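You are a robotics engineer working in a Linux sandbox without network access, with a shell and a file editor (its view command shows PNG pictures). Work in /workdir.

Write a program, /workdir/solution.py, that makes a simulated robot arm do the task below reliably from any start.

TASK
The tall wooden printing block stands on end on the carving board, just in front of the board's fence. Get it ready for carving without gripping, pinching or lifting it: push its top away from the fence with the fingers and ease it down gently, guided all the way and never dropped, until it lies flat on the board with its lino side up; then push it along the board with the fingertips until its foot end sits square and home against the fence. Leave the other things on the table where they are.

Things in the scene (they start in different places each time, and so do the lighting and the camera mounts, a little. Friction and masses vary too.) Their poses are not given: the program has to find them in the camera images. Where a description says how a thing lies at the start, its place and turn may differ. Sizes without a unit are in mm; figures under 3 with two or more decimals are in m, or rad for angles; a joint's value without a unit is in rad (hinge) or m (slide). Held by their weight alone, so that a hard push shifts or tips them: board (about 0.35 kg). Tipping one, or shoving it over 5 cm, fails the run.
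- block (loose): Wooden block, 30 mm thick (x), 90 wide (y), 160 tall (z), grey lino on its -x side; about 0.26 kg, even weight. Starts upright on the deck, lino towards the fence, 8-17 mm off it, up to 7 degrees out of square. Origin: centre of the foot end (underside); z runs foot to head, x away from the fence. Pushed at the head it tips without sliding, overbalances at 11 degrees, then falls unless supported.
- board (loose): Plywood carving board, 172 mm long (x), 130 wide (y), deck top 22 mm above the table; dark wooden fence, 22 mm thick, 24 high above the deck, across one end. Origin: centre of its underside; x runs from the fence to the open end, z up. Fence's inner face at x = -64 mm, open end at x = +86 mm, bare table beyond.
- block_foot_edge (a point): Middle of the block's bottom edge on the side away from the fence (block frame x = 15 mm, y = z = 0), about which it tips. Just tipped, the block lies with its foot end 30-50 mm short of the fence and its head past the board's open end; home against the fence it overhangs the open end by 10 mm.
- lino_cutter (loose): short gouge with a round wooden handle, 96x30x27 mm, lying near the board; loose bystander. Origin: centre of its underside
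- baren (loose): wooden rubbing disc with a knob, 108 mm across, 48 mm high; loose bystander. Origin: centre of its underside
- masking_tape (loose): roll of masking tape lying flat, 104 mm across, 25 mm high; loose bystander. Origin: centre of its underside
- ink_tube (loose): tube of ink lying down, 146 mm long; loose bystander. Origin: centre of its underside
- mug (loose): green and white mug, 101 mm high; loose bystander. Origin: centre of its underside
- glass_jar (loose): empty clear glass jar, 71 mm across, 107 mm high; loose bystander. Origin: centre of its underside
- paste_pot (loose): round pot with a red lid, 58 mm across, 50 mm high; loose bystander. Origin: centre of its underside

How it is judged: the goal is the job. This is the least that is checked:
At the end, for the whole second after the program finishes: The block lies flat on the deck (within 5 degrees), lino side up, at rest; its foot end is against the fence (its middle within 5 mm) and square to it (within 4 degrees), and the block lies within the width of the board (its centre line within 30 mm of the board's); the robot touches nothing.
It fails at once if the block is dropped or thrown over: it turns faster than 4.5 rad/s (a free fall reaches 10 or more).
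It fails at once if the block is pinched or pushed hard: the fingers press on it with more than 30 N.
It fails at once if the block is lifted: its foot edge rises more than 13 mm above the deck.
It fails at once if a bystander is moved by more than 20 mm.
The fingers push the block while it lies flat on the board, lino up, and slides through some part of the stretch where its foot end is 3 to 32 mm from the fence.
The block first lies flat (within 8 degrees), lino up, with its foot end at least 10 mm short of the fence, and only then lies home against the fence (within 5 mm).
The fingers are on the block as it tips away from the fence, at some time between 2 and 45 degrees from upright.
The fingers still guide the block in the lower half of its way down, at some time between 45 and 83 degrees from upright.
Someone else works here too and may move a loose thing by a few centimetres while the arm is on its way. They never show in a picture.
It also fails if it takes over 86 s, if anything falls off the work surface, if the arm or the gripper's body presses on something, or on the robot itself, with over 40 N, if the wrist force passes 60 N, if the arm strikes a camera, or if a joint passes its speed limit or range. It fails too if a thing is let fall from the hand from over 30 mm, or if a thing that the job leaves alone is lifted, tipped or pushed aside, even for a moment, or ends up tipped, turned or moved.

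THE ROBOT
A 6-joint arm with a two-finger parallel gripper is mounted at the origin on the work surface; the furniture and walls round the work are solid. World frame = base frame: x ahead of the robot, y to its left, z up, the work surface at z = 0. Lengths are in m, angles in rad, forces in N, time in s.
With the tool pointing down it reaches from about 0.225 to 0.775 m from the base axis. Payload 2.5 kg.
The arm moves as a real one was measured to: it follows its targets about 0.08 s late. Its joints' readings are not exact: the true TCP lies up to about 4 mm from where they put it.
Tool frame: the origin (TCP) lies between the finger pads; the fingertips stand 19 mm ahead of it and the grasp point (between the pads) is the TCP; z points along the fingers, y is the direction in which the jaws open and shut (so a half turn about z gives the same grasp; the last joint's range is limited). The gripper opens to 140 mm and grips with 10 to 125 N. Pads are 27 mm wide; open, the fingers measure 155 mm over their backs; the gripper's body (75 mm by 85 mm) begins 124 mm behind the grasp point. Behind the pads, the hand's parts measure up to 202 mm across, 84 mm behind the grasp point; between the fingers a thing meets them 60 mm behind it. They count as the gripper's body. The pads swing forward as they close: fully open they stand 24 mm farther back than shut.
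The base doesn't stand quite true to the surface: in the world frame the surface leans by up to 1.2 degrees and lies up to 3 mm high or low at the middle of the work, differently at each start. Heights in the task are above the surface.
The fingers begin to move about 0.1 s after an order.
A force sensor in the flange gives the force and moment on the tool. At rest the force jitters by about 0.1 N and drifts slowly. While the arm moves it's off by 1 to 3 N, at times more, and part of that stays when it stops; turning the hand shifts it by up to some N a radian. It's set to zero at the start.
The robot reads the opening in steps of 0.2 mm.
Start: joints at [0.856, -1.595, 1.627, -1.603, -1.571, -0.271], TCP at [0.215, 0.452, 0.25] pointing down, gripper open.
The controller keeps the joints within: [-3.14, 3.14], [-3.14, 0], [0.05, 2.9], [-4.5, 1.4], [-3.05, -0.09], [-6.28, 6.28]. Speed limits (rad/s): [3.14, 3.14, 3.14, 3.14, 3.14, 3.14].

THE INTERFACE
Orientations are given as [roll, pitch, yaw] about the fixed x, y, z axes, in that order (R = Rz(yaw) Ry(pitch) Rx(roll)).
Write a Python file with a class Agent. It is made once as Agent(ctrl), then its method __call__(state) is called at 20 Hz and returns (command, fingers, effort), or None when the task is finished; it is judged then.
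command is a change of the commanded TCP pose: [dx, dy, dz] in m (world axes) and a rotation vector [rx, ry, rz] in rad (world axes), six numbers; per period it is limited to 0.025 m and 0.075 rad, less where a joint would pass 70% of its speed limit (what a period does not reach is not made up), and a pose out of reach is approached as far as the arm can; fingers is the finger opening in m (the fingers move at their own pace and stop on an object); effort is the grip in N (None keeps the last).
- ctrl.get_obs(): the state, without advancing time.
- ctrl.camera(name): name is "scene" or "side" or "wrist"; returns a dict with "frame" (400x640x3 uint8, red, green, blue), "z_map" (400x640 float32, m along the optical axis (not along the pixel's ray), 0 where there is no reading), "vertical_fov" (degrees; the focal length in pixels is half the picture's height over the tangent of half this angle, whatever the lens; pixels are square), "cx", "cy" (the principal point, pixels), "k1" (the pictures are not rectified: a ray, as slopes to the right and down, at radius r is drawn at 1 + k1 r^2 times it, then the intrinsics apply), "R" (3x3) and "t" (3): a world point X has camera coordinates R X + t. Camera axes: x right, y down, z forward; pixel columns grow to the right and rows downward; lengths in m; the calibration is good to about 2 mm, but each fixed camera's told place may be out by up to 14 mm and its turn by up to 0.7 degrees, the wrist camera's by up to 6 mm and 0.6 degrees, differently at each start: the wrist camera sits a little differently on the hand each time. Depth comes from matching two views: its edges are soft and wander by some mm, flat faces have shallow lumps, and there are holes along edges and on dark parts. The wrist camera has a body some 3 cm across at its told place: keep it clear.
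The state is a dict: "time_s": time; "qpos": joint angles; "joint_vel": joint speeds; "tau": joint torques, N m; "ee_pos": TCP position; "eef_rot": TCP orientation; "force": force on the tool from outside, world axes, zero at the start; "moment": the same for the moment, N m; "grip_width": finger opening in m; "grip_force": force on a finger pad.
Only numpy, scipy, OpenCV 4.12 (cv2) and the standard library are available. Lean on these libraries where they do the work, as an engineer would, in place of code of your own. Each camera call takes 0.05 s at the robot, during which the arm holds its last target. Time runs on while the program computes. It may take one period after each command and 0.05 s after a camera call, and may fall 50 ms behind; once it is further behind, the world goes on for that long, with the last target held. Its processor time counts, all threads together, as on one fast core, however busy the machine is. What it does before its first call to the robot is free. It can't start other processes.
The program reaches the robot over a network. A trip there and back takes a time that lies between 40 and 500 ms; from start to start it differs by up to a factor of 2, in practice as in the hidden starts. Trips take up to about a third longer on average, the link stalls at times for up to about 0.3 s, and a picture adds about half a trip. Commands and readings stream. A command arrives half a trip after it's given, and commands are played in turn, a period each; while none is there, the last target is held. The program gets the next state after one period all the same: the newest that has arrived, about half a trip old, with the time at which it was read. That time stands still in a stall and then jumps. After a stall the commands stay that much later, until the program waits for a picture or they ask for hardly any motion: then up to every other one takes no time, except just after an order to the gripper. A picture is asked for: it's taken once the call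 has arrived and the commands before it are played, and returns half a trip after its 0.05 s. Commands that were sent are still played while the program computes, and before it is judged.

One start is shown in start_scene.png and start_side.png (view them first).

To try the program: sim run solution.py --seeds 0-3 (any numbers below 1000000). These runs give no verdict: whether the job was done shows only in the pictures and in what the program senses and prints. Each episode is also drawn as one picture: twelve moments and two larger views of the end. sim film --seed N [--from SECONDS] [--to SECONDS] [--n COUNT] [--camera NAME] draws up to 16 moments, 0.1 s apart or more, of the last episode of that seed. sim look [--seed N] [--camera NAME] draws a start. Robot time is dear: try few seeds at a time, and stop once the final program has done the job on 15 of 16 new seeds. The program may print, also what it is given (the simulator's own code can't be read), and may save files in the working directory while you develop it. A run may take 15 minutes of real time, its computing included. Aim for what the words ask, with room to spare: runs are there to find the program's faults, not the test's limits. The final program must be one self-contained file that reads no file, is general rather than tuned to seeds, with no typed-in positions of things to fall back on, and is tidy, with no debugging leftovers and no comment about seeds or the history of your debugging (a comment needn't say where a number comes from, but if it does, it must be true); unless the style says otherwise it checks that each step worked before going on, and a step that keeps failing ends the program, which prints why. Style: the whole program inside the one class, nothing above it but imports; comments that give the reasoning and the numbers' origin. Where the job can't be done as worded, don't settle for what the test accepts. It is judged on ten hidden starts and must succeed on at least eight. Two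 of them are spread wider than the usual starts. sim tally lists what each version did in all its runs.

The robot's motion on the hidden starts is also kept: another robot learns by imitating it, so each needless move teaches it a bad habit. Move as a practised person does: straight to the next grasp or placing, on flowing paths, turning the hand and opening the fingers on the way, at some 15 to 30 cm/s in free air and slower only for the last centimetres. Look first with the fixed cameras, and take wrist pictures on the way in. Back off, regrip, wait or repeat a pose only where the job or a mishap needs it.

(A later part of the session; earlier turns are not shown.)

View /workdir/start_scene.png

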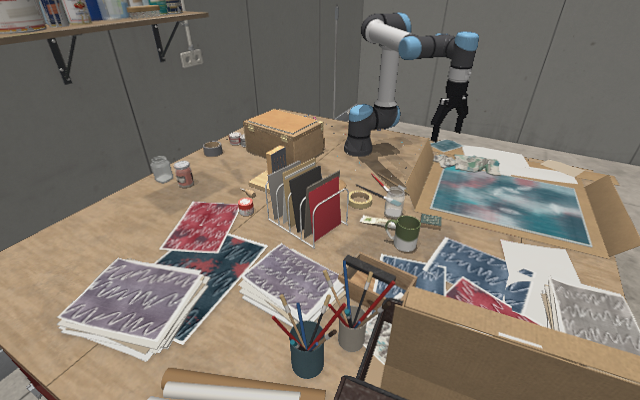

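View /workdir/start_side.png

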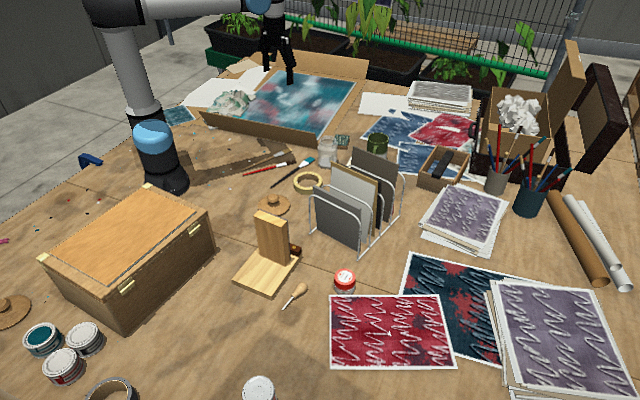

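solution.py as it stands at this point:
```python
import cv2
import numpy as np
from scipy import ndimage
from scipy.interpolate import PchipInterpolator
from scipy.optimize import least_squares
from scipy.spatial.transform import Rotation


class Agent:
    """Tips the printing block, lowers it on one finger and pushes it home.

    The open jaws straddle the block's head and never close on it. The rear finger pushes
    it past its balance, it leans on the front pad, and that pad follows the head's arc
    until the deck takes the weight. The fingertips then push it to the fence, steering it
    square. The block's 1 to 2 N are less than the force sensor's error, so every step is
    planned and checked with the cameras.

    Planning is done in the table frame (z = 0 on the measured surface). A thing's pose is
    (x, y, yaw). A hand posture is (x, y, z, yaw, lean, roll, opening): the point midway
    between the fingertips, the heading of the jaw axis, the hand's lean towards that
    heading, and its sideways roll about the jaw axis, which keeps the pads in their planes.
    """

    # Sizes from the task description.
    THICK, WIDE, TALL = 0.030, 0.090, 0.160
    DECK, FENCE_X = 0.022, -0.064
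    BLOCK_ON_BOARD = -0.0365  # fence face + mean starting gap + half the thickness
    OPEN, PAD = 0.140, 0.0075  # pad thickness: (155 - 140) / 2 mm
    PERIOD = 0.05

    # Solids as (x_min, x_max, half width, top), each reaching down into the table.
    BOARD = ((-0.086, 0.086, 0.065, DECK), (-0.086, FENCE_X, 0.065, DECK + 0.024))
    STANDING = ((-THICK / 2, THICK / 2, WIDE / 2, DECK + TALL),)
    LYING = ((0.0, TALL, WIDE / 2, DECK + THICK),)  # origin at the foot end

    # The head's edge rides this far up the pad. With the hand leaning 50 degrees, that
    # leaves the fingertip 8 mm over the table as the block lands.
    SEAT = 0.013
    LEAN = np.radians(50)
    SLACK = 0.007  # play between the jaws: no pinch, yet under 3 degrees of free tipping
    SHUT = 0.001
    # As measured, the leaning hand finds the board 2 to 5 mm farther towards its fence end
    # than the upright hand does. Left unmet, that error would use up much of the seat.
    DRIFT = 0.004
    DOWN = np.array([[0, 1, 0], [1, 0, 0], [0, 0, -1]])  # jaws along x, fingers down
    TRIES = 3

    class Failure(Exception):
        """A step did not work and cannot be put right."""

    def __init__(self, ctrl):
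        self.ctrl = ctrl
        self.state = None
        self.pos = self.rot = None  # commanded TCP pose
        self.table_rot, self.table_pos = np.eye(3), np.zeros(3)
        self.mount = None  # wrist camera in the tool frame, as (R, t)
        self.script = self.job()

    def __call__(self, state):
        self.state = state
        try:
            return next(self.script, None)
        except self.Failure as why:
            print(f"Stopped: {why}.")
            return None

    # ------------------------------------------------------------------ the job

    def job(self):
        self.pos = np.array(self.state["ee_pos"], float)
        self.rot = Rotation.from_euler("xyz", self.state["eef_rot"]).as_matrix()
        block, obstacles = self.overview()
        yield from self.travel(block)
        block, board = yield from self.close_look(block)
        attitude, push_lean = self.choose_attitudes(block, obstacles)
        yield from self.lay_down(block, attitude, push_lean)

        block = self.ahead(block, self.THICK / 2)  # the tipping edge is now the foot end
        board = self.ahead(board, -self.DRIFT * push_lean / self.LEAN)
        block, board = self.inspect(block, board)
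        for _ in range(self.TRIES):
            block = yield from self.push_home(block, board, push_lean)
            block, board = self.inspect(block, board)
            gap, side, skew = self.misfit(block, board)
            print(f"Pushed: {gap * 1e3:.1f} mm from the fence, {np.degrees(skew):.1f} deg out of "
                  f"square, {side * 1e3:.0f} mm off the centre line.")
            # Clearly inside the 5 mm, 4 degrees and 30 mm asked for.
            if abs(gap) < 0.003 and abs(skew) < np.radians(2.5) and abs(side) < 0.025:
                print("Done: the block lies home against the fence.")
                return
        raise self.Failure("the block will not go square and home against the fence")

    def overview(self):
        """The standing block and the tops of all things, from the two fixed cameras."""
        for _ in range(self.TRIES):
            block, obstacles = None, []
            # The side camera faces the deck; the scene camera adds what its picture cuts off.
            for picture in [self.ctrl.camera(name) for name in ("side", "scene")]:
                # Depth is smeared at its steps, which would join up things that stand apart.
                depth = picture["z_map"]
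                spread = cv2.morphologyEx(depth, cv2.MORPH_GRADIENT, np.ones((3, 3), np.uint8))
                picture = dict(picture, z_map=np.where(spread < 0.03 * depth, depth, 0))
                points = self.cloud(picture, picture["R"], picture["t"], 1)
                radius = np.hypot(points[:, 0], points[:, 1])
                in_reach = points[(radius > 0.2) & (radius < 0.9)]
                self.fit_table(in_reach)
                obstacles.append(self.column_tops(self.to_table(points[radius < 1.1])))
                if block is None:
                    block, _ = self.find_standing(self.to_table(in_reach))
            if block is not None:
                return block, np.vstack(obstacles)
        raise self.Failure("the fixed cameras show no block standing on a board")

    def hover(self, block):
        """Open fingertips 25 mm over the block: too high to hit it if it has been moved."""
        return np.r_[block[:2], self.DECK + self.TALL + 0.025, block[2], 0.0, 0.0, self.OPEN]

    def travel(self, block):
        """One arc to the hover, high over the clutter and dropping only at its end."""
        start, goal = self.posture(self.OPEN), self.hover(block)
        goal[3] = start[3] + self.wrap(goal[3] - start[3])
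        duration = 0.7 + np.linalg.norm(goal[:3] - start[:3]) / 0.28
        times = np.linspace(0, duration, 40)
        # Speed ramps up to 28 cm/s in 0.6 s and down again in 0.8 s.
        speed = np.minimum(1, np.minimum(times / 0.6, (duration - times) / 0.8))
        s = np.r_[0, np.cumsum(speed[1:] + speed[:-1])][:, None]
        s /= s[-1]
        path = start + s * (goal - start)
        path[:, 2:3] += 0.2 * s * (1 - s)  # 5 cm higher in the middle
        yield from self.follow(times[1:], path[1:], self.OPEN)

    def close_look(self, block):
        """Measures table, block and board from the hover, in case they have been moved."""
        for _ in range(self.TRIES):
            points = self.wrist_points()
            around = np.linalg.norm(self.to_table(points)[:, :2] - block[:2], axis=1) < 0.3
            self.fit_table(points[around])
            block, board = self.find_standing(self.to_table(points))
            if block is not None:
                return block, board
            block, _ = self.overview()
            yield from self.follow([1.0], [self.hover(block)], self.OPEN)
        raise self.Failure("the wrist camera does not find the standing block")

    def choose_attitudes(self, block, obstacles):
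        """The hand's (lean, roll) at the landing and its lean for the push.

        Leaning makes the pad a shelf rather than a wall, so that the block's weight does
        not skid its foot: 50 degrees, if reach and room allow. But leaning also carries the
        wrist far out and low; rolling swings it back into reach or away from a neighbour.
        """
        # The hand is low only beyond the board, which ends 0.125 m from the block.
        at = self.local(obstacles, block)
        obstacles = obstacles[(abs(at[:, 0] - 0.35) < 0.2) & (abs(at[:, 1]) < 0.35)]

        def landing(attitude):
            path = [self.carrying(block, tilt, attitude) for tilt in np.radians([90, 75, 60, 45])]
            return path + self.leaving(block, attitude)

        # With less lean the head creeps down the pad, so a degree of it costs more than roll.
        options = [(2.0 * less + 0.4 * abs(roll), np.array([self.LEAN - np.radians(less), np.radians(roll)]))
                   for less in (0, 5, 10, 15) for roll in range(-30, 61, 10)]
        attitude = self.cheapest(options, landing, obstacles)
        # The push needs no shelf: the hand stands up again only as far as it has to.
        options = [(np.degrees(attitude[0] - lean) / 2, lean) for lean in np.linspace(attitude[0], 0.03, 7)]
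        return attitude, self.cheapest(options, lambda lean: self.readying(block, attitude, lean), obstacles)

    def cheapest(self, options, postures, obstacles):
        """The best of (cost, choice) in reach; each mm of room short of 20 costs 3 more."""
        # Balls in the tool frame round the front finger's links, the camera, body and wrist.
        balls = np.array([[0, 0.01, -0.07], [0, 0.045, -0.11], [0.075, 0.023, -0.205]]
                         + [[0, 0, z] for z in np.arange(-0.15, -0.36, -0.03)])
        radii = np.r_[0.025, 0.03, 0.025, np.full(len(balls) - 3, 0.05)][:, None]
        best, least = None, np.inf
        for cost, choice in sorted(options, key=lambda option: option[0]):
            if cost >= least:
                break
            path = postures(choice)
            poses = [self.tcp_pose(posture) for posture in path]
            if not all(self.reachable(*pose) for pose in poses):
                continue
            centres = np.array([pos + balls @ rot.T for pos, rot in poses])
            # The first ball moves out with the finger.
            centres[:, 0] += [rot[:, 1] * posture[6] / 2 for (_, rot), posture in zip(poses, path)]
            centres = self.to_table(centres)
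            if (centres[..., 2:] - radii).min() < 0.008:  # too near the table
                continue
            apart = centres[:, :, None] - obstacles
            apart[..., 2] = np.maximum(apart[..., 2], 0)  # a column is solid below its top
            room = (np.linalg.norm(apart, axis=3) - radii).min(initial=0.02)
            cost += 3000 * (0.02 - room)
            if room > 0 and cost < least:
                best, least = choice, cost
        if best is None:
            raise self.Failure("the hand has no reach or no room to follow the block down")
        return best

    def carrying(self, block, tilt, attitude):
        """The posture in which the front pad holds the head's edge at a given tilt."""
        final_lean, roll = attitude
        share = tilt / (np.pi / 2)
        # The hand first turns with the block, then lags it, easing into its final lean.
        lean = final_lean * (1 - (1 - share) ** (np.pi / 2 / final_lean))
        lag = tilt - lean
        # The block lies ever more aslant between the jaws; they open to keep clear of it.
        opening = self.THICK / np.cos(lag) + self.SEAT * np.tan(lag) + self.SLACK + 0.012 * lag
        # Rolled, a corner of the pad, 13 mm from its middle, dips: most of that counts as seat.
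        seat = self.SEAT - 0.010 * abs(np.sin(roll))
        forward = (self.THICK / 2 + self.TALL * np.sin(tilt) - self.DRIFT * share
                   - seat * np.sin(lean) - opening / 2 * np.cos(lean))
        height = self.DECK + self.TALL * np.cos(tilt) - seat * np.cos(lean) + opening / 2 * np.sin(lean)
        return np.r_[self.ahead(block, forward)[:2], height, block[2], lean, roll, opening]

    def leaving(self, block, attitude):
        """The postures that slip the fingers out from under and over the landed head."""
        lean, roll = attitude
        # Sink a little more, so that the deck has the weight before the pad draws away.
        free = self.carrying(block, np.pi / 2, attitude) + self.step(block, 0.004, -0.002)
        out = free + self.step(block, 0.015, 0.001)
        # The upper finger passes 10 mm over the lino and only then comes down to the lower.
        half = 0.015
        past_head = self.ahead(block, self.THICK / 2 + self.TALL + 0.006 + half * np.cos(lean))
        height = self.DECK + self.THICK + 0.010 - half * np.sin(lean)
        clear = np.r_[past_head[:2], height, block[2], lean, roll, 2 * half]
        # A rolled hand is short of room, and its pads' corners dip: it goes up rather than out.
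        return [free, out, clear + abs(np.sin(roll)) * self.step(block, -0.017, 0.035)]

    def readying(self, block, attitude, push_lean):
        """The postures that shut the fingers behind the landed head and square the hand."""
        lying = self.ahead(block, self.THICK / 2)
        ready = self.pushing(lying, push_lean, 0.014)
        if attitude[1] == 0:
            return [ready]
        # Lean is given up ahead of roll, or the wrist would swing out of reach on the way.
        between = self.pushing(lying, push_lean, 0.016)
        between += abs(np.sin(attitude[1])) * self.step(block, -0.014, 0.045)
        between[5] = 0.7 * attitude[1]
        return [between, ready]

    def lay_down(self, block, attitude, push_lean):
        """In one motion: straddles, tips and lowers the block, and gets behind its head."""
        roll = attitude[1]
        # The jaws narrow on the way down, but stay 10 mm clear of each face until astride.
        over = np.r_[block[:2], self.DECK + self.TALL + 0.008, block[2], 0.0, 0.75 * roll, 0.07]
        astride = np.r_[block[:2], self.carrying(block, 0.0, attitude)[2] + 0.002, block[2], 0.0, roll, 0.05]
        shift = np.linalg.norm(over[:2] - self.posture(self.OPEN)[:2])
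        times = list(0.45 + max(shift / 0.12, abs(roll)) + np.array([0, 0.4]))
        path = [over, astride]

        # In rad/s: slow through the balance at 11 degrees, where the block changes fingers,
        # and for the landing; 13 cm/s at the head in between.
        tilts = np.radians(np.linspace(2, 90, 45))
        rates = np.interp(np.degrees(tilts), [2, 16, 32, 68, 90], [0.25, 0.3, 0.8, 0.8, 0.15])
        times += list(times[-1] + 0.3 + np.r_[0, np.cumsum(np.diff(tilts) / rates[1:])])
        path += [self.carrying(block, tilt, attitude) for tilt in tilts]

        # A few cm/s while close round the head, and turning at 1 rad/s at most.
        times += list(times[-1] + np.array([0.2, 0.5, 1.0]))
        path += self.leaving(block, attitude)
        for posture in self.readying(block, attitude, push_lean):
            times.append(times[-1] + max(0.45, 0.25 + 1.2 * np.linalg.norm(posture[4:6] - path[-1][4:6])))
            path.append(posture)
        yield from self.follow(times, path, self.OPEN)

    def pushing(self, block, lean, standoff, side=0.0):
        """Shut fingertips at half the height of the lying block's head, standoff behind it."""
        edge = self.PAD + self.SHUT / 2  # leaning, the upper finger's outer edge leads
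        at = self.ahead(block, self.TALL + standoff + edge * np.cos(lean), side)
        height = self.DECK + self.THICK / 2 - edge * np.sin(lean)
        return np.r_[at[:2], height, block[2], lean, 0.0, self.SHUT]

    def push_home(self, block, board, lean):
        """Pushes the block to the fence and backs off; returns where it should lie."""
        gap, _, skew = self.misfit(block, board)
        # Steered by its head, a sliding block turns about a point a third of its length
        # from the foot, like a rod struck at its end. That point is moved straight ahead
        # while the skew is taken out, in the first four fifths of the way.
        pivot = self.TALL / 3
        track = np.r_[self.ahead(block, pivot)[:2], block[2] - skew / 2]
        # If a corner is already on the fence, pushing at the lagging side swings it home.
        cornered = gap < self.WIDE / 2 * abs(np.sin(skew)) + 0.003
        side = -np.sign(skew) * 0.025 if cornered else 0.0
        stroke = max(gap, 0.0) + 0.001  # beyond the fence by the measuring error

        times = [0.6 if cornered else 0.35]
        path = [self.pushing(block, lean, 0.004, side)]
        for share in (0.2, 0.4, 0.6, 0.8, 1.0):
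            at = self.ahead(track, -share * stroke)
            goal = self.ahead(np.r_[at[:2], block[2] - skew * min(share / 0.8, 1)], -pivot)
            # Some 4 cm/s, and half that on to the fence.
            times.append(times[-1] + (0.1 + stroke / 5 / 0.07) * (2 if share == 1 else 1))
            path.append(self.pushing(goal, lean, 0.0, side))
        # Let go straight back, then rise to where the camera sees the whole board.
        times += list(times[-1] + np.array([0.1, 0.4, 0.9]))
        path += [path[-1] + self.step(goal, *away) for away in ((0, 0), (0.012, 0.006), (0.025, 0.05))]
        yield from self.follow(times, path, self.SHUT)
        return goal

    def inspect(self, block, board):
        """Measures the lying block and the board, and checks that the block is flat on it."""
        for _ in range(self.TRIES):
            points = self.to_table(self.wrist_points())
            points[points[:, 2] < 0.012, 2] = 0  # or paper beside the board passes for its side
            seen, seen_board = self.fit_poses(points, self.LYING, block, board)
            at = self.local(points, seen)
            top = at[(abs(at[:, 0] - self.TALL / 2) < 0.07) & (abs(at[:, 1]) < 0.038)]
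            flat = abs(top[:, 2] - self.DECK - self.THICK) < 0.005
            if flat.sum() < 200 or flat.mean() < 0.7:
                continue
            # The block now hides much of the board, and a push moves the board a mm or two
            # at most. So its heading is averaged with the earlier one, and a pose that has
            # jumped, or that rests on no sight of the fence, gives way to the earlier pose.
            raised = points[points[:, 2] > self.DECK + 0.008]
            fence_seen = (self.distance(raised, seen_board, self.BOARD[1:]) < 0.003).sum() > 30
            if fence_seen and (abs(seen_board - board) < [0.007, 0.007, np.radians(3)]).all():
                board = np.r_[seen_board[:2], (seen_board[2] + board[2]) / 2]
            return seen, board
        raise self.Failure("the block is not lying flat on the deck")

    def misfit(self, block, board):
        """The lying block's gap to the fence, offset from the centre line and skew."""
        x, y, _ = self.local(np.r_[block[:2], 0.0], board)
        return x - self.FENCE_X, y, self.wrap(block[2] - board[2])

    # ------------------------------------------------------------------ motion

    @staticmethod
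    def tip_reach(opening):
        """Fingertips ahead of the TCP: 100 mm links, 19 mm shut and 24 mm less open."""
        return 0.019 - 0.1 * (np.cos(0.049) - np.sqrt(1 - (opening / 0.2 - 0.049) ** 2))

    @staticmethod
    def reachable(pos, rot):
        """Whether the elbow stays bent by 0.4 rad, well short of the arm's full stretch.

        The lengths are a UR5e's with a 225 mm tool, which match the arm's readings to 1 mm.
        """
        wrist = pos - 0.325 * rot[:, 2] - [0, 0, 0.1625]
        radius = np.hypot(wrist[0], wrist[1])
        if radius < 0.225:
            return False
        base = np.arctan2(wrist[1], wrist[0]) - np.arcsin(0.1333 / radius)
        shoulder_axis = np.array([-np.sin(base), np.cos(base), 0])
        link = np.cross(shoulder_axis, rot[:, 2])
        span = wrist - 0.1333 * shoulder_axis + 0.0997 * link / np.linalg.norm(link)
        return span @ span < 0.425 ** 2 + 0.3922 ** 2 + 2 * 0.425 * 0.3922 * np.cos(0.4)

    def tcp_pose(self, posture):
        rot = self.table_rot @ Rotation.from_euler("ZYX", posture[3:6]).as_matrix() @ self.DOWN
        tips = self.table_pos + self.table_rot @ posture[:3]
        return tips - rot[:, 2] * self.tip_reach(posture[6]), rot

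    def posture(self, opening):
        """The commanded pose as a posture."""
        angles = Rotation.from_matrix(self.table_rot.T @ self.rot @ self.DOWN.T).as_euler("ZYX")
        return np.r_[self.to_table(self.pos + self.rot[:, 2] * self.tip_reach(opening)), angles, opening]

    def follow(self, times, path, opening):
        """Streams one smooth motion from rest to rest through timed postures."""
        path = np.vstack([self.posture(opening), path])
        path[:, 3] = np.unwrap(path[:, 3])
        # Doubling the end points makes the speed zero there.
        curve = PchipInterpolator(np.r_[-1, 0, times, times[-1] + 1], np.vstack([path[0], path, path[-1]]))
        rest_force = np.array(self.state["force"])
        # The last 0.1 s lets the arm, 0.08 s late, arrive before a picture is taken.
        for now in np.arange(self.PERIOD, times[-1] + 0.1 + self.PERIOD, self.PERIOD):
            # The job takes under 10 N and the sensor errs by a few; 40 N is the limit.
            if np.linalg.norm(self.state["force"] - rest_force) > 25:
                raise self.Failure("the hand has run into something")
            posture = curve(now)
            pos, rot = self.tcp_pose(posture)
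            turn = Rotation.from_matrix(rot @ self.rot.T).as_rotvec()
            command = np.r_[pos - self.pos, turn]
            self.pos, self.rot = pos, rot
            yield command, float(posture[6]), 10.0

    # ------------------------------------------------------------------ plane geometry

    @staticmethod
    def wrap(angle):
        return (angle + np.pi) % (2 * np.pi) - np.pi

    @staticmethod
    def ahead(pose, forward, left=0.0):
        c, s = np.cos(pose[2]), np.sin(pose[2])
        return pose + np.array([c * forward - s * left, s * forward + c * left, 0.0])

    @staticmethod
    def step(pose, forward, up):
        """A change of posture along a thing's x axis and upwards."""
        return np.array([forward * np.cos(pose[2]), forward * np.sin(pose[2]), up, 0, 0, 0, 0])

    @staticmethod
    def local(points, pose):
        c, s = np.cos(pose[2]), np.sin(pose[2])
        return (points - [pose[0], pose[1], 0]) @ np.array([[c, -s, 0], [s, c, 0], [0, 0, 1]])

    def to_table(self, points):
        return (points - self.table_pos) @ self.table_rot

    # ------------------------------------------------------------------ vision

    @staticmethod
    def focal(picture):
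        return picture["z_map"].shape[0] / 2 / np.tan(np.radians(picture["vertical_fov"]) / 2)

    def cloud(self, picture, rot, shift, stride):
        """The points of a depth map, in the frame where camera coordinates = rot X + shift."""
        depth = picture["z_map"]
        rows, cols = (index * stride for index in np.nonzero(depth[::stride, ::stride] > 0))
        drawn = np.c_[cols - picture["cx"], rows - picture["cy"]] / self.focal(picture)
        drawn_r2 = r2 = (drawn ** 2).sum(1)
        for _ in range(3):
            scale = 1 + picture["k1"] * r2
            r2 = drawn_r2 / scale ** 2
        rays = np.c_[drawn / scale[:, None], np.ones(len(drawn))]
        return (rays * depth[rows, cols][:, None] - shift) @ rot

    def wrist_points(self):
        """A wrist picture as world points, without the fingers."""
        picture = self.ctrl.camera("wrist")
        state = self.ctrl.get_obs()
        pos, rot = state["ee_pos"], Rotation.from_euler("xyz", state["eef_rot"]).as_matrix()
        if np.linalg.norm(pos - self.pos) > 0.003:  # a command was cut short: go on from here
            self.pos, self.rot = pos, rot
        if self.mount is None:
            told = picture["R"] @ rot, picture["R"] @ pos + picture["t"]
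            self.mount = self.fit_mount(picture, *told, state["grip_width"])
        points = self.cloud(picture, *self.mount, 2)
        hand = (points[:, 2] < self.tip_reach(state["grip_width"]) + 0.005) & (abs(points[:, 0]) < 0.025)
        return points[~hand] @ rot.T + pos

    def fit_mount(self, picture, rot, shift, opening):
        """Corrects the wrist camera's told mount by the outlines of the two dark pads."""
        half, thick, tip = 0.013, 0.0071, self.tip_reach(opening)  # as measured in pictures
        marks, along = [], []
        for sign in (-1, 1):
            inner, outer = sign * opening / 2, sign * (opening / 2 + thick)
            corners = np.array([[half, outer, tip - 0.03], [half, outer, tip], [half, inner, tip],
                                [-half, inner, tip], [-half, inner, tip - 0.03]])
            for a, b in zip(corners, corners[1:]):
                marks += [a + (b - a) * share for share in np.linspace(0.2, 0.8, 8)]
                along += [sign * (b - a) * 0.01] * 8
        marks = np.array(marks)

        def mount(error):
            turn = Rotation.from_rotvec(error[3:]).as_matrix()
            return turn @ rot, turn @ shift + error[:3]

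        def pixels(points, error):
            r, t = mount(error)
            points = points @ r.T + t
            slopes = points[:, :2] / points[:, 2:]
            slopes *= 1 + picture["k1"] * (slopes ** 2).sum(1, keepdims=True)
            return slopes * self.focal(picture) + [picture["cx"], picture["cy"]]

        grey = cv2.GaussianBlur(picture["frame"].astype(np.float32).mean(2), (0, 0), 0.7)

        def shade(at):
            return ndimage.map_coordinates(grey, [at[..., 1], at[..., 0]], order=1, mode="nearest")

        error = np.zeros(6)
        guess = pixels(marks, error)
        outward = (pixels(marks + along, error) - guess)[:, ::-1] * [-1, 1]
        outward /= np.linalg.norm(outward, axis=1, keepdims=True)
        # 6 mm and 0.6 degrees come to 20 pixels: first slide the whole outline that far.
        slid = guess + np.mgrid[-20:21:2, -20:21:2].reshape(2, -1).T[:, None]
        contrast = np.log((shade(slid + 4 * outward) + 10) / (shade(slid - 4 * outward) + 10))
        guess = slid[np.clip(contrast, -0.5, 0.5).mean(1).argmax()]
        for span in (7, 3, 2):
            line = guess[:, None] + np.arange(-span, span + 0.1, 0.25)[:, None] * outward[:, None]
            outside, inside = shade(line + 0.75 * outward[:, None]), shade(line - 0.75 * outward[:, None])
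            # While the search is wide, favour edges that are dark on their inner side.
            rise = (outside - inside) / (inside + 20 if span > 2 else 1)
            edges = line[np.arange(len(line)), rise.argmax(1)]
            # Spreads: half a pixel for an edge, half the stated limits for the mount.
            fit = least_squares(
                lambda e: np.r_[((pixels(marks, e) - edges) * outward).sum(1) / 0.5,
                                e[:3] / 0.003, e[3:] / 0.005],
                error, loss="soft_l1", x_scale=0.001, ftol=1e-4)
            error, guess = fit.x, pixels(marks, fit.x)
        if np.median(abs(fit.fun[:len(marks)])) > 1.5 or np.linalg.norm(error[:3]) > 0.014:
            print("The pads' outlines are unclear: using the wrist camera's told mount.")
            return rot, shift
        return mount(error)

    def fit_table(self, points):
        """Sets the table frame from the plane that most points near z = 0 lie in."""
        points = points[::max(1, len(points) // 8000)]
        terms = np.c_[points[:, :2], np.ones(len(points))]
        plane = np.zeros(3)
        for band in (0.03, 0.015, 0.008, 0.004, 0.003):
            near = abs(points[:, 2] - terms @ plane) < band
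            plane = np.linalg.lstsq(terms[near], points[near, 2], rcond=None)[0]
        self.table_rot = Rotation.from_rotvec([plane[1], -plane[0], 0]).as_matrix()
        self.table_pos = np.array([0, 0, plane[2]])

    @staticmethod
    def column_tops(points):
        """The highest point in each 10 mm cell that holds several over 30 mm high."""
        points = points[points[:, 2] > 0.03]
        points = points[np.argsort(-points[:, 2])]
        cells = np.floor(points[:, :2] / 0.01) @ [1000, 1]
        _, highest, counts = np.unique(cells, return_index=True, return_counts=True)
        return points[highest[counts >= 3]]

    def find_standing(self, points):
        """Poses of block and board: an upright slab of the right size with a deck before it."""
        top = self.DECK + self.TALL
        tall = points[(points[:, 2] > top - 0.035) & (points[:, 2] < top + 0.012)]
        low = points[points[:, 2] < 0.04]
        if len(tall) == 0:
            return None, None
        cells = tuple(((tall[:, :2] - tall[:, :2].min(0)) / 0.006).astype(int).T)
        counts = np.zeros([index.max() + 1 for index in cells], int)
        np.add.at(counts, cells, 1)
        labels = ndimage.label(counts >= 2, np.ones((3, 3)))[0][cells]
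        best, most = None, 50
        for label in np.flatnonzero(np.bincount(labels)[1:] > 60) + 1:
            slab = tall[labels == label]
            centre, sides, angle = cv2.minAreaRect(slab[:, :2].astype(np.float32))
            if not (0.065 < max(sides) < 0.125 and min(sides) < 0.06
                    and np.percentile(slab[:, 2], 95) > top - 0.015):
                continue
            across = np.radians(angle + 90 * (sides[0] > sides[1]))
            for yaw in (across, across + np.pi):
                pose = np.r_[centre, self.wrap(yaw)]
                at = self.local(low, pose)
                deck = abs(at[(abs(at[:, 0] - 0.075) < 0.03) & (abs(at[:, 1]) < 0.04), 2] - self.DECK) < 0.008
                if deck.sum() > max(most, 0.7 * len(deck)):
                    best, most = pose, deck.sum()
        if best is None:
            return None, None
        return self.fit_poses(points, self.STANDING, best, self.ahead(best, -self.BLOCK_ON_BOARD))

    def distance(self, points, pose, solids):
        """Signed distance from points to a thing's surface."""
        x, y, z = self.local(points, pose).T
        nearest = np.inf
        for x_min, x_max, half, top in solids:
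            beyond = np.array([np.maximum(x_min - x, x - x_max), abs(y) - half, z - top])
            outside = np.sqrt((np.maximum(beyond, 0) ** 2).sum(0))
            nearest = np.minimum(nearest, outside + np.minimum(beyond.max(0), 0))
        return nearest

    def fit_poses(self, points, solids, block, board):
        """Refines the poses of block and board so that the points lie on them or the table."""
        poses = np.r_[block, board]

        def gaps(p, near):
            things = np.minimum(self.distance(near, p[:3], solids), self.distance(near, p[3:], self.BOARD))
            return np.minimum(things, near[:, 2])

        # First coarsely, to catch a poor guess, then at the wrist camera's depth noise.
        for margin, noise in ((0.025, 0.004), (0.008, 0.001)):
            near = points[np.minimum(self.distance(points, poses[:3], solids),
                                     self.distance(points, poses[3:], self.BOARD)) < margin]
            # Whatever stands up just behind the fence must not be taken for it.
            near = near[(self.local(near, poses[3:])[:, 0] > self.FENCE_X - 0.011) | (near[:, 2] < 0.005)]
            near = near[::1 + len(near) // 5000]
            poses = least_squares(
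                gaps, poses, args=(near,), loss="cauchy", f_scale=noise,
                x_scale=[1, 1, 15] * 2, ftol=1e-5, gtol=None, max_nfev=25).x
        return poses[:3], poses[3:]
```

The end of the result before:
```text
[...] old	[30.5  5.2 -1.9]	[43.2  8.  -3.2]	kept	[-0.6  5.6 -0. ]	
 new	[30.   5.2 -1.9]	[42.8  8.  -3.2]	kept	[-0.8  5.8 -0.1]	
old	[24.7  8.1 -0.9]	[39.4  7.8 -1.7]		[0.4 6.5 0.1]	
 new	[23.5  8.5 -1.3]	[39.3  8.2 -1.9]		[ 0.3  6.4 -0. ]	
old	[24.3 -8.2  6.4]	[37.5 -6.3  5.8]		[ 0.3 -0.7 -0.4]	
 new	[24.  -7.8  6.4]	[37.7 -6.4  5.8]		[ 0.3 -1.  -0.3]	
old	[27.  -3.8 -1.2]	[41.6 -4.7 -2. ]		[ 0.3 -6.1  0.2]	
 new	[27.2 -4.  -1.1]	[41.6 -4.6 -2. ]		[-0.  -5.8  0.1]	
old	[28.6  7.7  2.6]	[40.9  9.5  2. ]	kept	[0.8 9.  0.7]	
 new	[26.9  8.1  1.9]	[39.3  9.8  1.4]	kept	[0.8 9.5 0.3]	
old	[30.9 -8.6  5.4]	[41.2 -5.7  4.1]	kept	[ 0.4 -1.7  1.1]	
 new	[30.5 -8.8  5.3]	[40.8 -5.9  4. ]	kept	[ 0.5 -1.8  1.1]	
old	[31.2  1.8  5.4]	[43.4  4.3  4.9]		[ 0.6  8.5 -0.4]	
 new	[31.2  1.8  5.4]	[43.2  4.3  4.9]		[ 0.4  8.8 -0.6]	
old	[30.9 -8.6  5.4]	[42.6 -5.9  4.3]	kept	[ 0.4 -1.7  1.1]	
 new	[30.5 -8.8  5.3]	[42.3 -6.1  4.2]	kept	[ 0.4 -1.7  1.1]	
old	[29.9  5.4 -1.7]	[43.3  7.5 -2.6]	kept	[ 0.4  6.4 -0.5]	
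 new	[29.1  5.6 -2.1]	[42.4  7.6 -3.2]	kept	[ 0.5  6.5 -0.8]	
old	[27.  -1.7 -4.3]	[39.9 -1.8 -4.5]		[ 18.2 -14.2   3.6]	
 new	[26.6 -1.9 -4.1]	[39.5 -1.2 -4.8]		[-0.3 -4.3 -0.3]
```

```bash
cd /workdir; sed -i 's/max(gap, 0.0) + 0.001  #/max(gap, 0.0) + 0.0015  #/' solution.py; grep -n "stroke = " solution.py; sim run solution.py --seeds 5012 | grep -v drawn; sim run solution.py --seeds 7000-7007 | tee f1.txt | grep -v -e drawn -e printed
```

```text
283:        stroke = max(gap, 0.0) + 0.0015  # beyond the fence by the measuring error
seed 5012: ran (13.99 s, 0.19 s of it while the program computed)
  peaks (forces smoothed over 0.04 s; joint_speed as a share of its limit): {'wrist_N': 5.71, 'joint_speed': 0.22}
  printed:
    Pushed: 0.3 mm from the fence, 0.6 deg out of square, -6 mm off the centre line.
    Done: the block lies home against the fence.
1 run
seed 7000: ran (14.36 s, 0.11 s of it while the program computed)
  peaks (forces smoothed over 0.04 s; joint_speed as a share of its limit): {'wrist_N': 8.38, 'joint_speed': 0.23}
    Pushed: 0.4 mm from the fence, 0.4 deg out of square, 2 mm off the centre line.
    Done: the block lies home against the fence.
seed 7001: ran (14.59 s, 0.12 s of it while the program computed)
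  peaks (forces smoothed over 0.04 s; joint_speed as a share of its limit): {'wrist_N': 3.46, 'joint_speed': 0.22}
    Pushed: 0.2 mm from the fence, 0.2 deg out of square, -7 mm off the centre line.
    Done: the block lies home against the fence.
seed 7002: ran (13.88 s, 0.11 s of it while the program computed)
  peaks (forces smoothed over 0.04 s; joint_speed as a share of its limit): {'wrist_N': 3.13, 'joint_speed': 0.24}
    Pushed: 0.3 mm from the fence, -0.1 deg out of square, 1 mm off the centre line.
    Done: the block lies home against the fence.
seed 7003: ran (14.52 s, 0.11 s of it while the program computed)
  peaks (forces smoothed over 0.04 s; joint_speed as a share of its limit): {'wrist_N': 3.52, 'joint_speed': 0.23}
    Pushed: 0.5 mm from the fence, -0.2 deg out of square, 9 mm off the centre line.
    Done: the block lies home against the fence.
seed 7004: ran (14.57 s, 0.12 s of it while the program computed)
  peaks (forces smoothed over 0.04 s; joint_speed as a share of its limit): {'wrist_N': 3.93, 'joint_speed': 0.22}
    Pushed: 0.4 mm from the fence, -0.5 deg out of square, 12 mm off the centre line.
    Done: the block lies home against the fence.
seed 7005: ran (14.07 s, 0.05 s of it while the program computed)
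  peaks (forces smoothed over 0.04 s; joint_speed as a share of its limit): {'wrist_N': 1.62, 'joint_speed': 0.25}
    Pushed: 0.5 mm from the fence, -0.4 deg out of square, 11 mm off the centre line.
    Done: the block lies home against the fence.
seed 7006: ran (14.07 s, 0.06 s of it while the program computed)
  peaks (forces smoothed over 0.04 s; joint_speed as a share of its limit): {'wrist_N': 4.14, 'joint_speed': 0.24}
    Pushed: 0.2 mm from the fence, -0.2 deg out of square, -10 mm off the centre line.
    Done: the block lies home against the fence.
seed 7007: ran (15.23 s, 0.07 s of it while the program computed)
  peaks (forces smoothed over 0.04 s; joint_speed as a share of its limit): {'wrist_N': 4.37, 'joint_speed': 0.33}
    Pushed: -0.4 mm from the fence, -0.4 deg out of square, 4 mm off the centre line.
    Done: the block lies home against the fence.
8 run
```

```bash
cd /workdir; sim run solution.py --seeds 7008-7015 | tee f2.txt | grep -v -e drawn -e printed; python3 -c "
import cv2,numpy as np,re
fs=re.findall(r'picture: (\S+)',open('f1.txt').read()+open('f2.txt').read())
im=[cv2.imread(f)[675:] for f in fs]
im=[np.hstack([i[100:400,30:370],i[140:440,720:1020]]) for i in im]
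while len(im)%3: im.append(im[0]*0)
cv2.imwrite('m.png',np.vstack([np.hstack(im[i:i+3]) for i in range(0,len(im),3)]))"; sim tally | tail -3; grep -n -i -e seed -e debug -e 'open(' solution.py
```

View /workdir/m.png

```text
seed 7008: ran (14.02 s, 0.12 s of it while the program computed)
  peaks (forces smoothed over 0.04 s; joint_speed as a share of its limit): {'wrist_N': 2.02, 'joint_speed': 0.23}
    Pushed: 1.1 mm from the fence, 0.2 deg out of square, 2 mm off the centre line.
    Done: the block lies home against the fence.
seed 7009: ran (14.02 s, 0.12 s of it while the program computed)
  peaks (forces smoothed over 0.04 s; joint_speed as a share of its limit): {'wrist_N': 3.52, 'joint_speed': 0.24}
    Pushed: 0.0 mm from the fence, -0.2 deg out of square, -3 mm off the centre line.
    Done: the block lies home against the fence.
seed 7010: ran (13.93 s, 0.11 s of it while the program computed)
  peaks (forces smoothed over 0.04 s; joint_speed as a share of its limit): {'wrist_N': 4.36, 'joint_speed': 0.25}
    Pushed: -0.2 mm from the fence, -0.0 deg out of square, 3 mm off the centre line.
    Done: the block lies home against the fence.
seed 7011: ran (14.62 s, 0.11 s of it while the program computed)
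  peaks (forces smoothed over 0.04 s; joint_speed as a share of its limit): {'wrist_N': 3.59, 'joint_speed': 0.23}
    Pushed: -0.8 mm from the fence, -0.7 deg out of square, -5 mm off the centre line.
    Done: the block lies home against the fence.
seed 7012: ran (14.32 s, 0.05 s of it while the program computed)
  peaks (forces smoothed over 0.04 s; joint_speed as a share of its limit): {'wrist_N': 2.04, 'joint_speed': 0.22}
    Pushed: 0.3 mm from the fence, -0.1 deg out of square, 14 mm off the centre line.
    Done: the block lies home against the fence.
seed 7013: ran (14.09 s, 0.13 s of it while the program computed)
  peaks (forces smoothed over 0.04 s; joint_speed as a share of its limit): {'wrist_N': 4.38, 'joint_speed': 0.22}
    Pushed: -0.2 mm from the fence, -0.4 deg out of square, 2 mm off the centre line.
    Done: the block lies home against the fence.
seed 7014: ran (14.21 s, 0.05 s of it while the program computed)
  peaks (forces smoothed over 0.04 s; joint_speed as a share of its limit): {'wrist_N': 7.52, 'joint_speed': 0.23}
    Pushed: -0.2 mm from the fence, -0.2 deg out of square, 1 mm off the centre line.
    Done: the block lies home against the fence.
seed 7015: ran (14.59 s, 0.12 s of it while the program computed)
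  peaks (forces smoothed over 0.04 s; joint_speed as a share of its limit): {'wrist_N': 3.61, 'joint_speed': 0.23}
    Pushed: 0.3 mm from the fence, -0.1 deg out of square, 7 mm off the centre line.
    Done: the block lies home against the fence.
8 run
version 4, dev.py: 14 runs, on seeds 7,100,104,110,117,126,129,5012; peak wrist force 49 N, highest fall 0 mm, largest shift of a thing to be left alone 0 mm
version 5, solution.py: 16 runs, on seeds 5000-5015; peak wrist force 40 N, highest fall 0 mm, largest shift of a thing to be left alone 0 mm
version 6, solution.py as it stands: 17 runs, on seeds 5012,7000-7015; peak wrist force 8 N, highest fall 0 mm, largest shift of a thing to be left alone 0 mm
```

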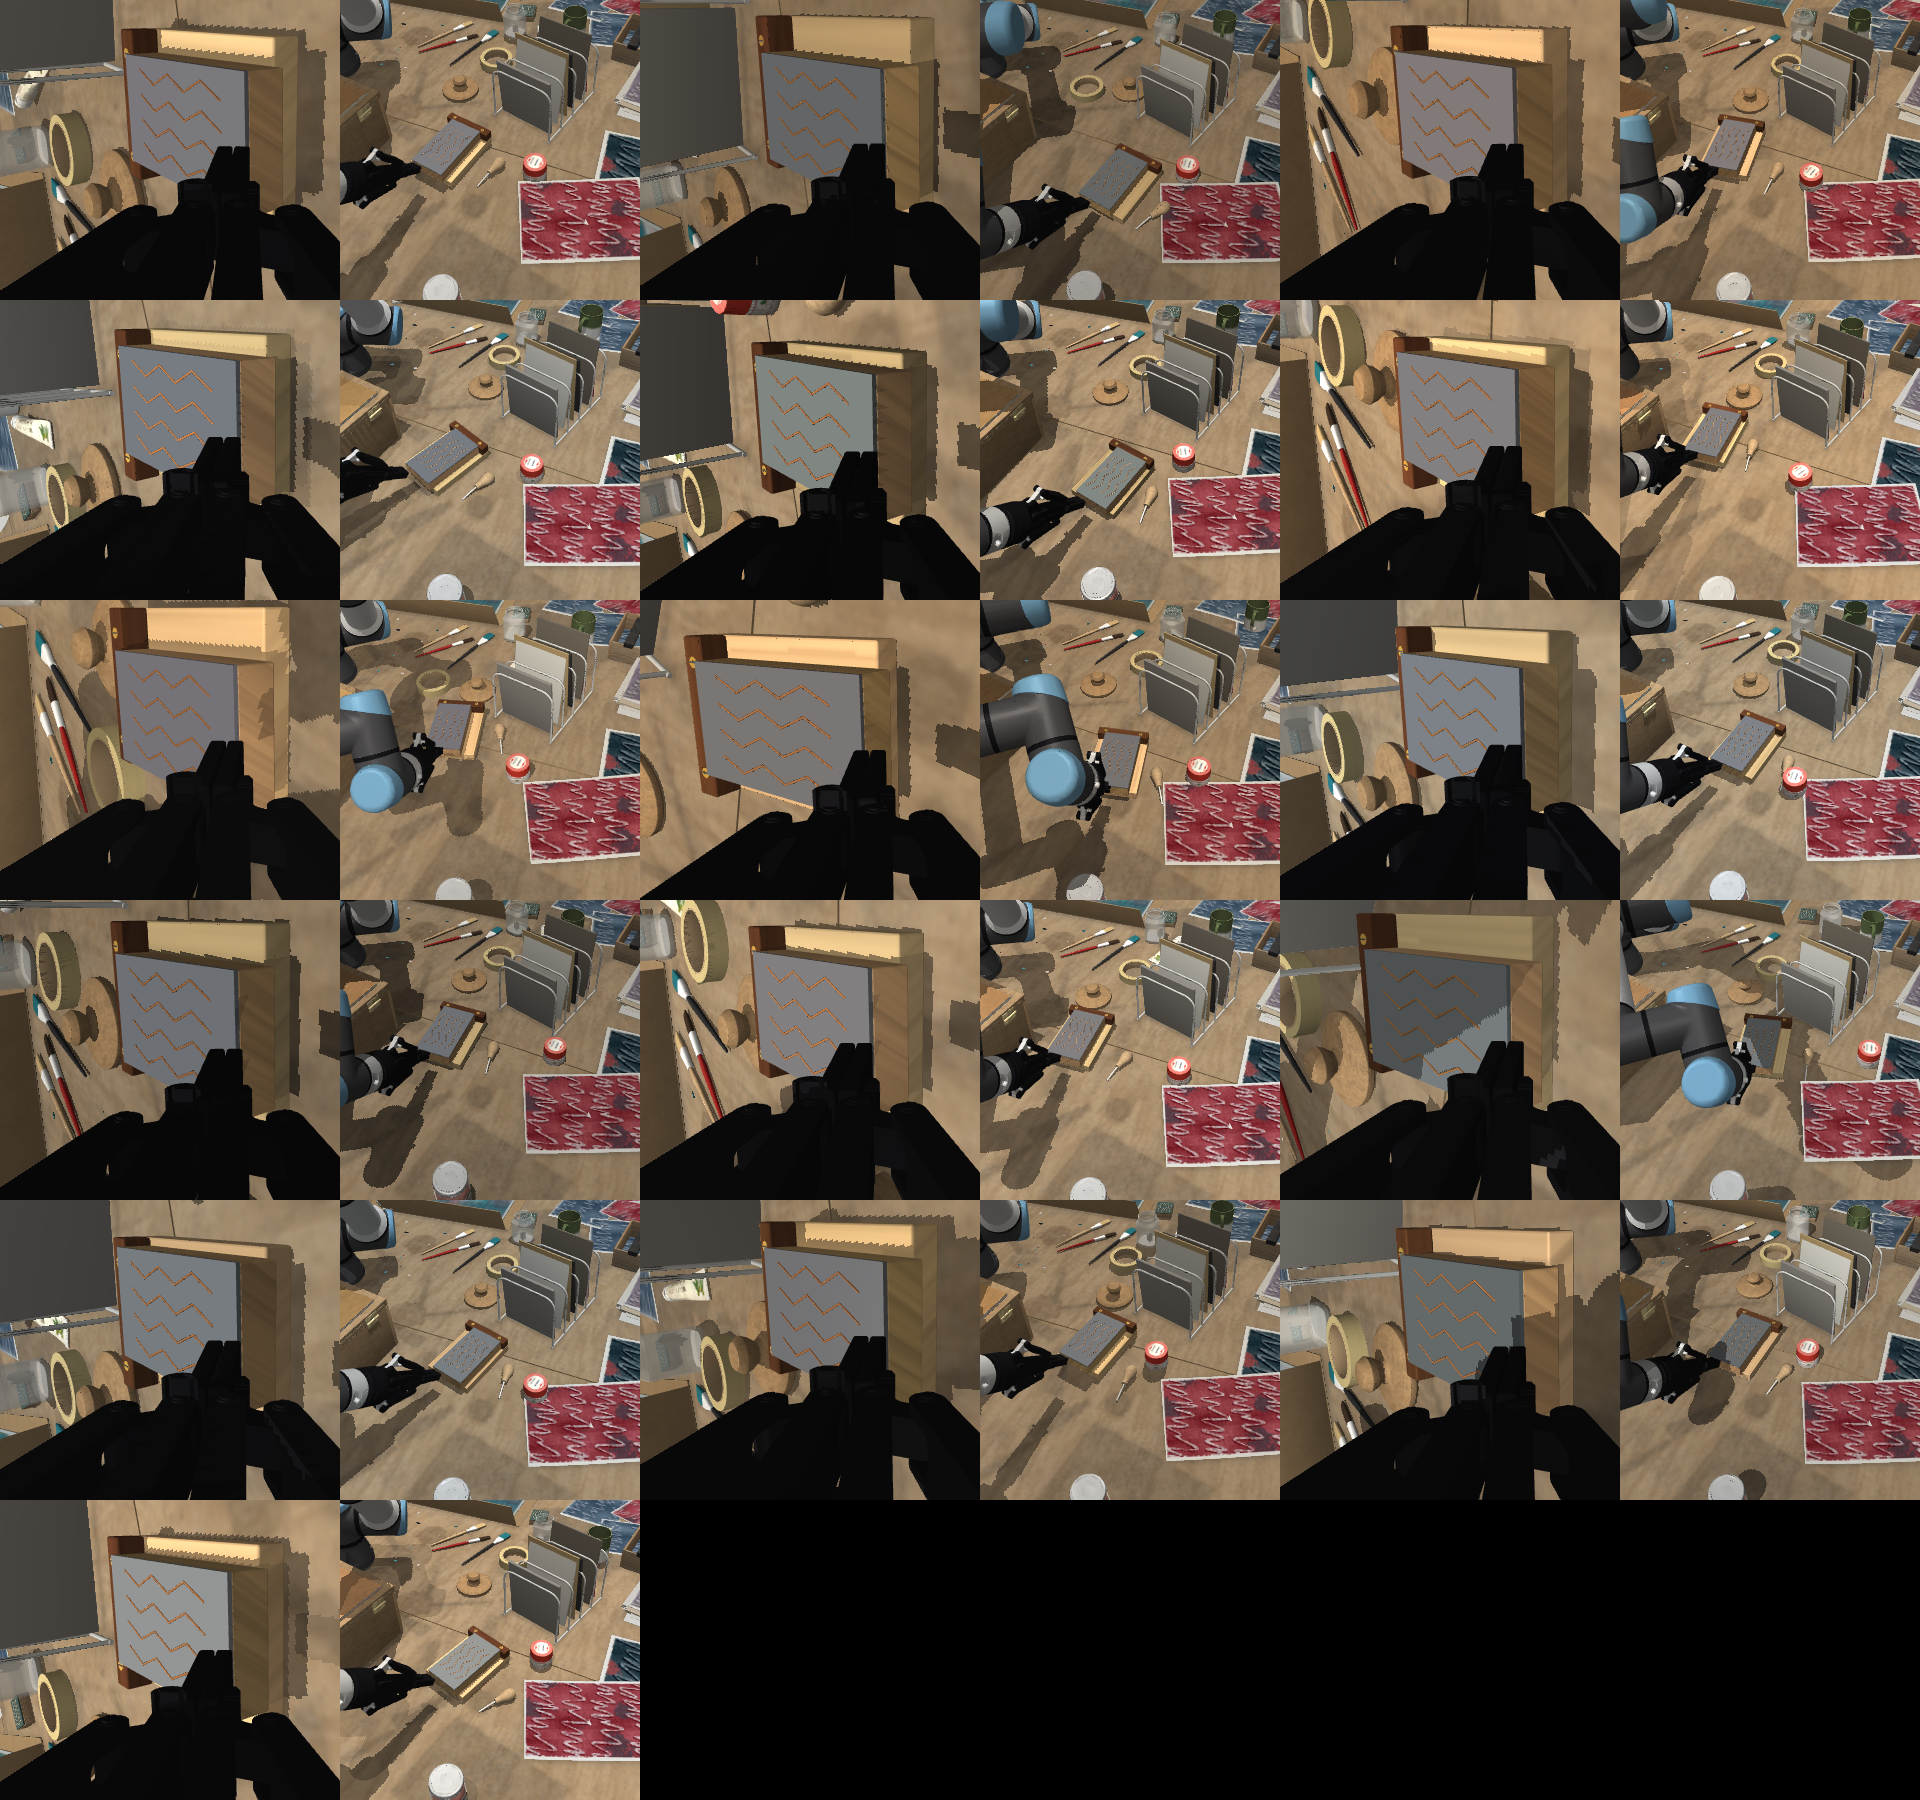

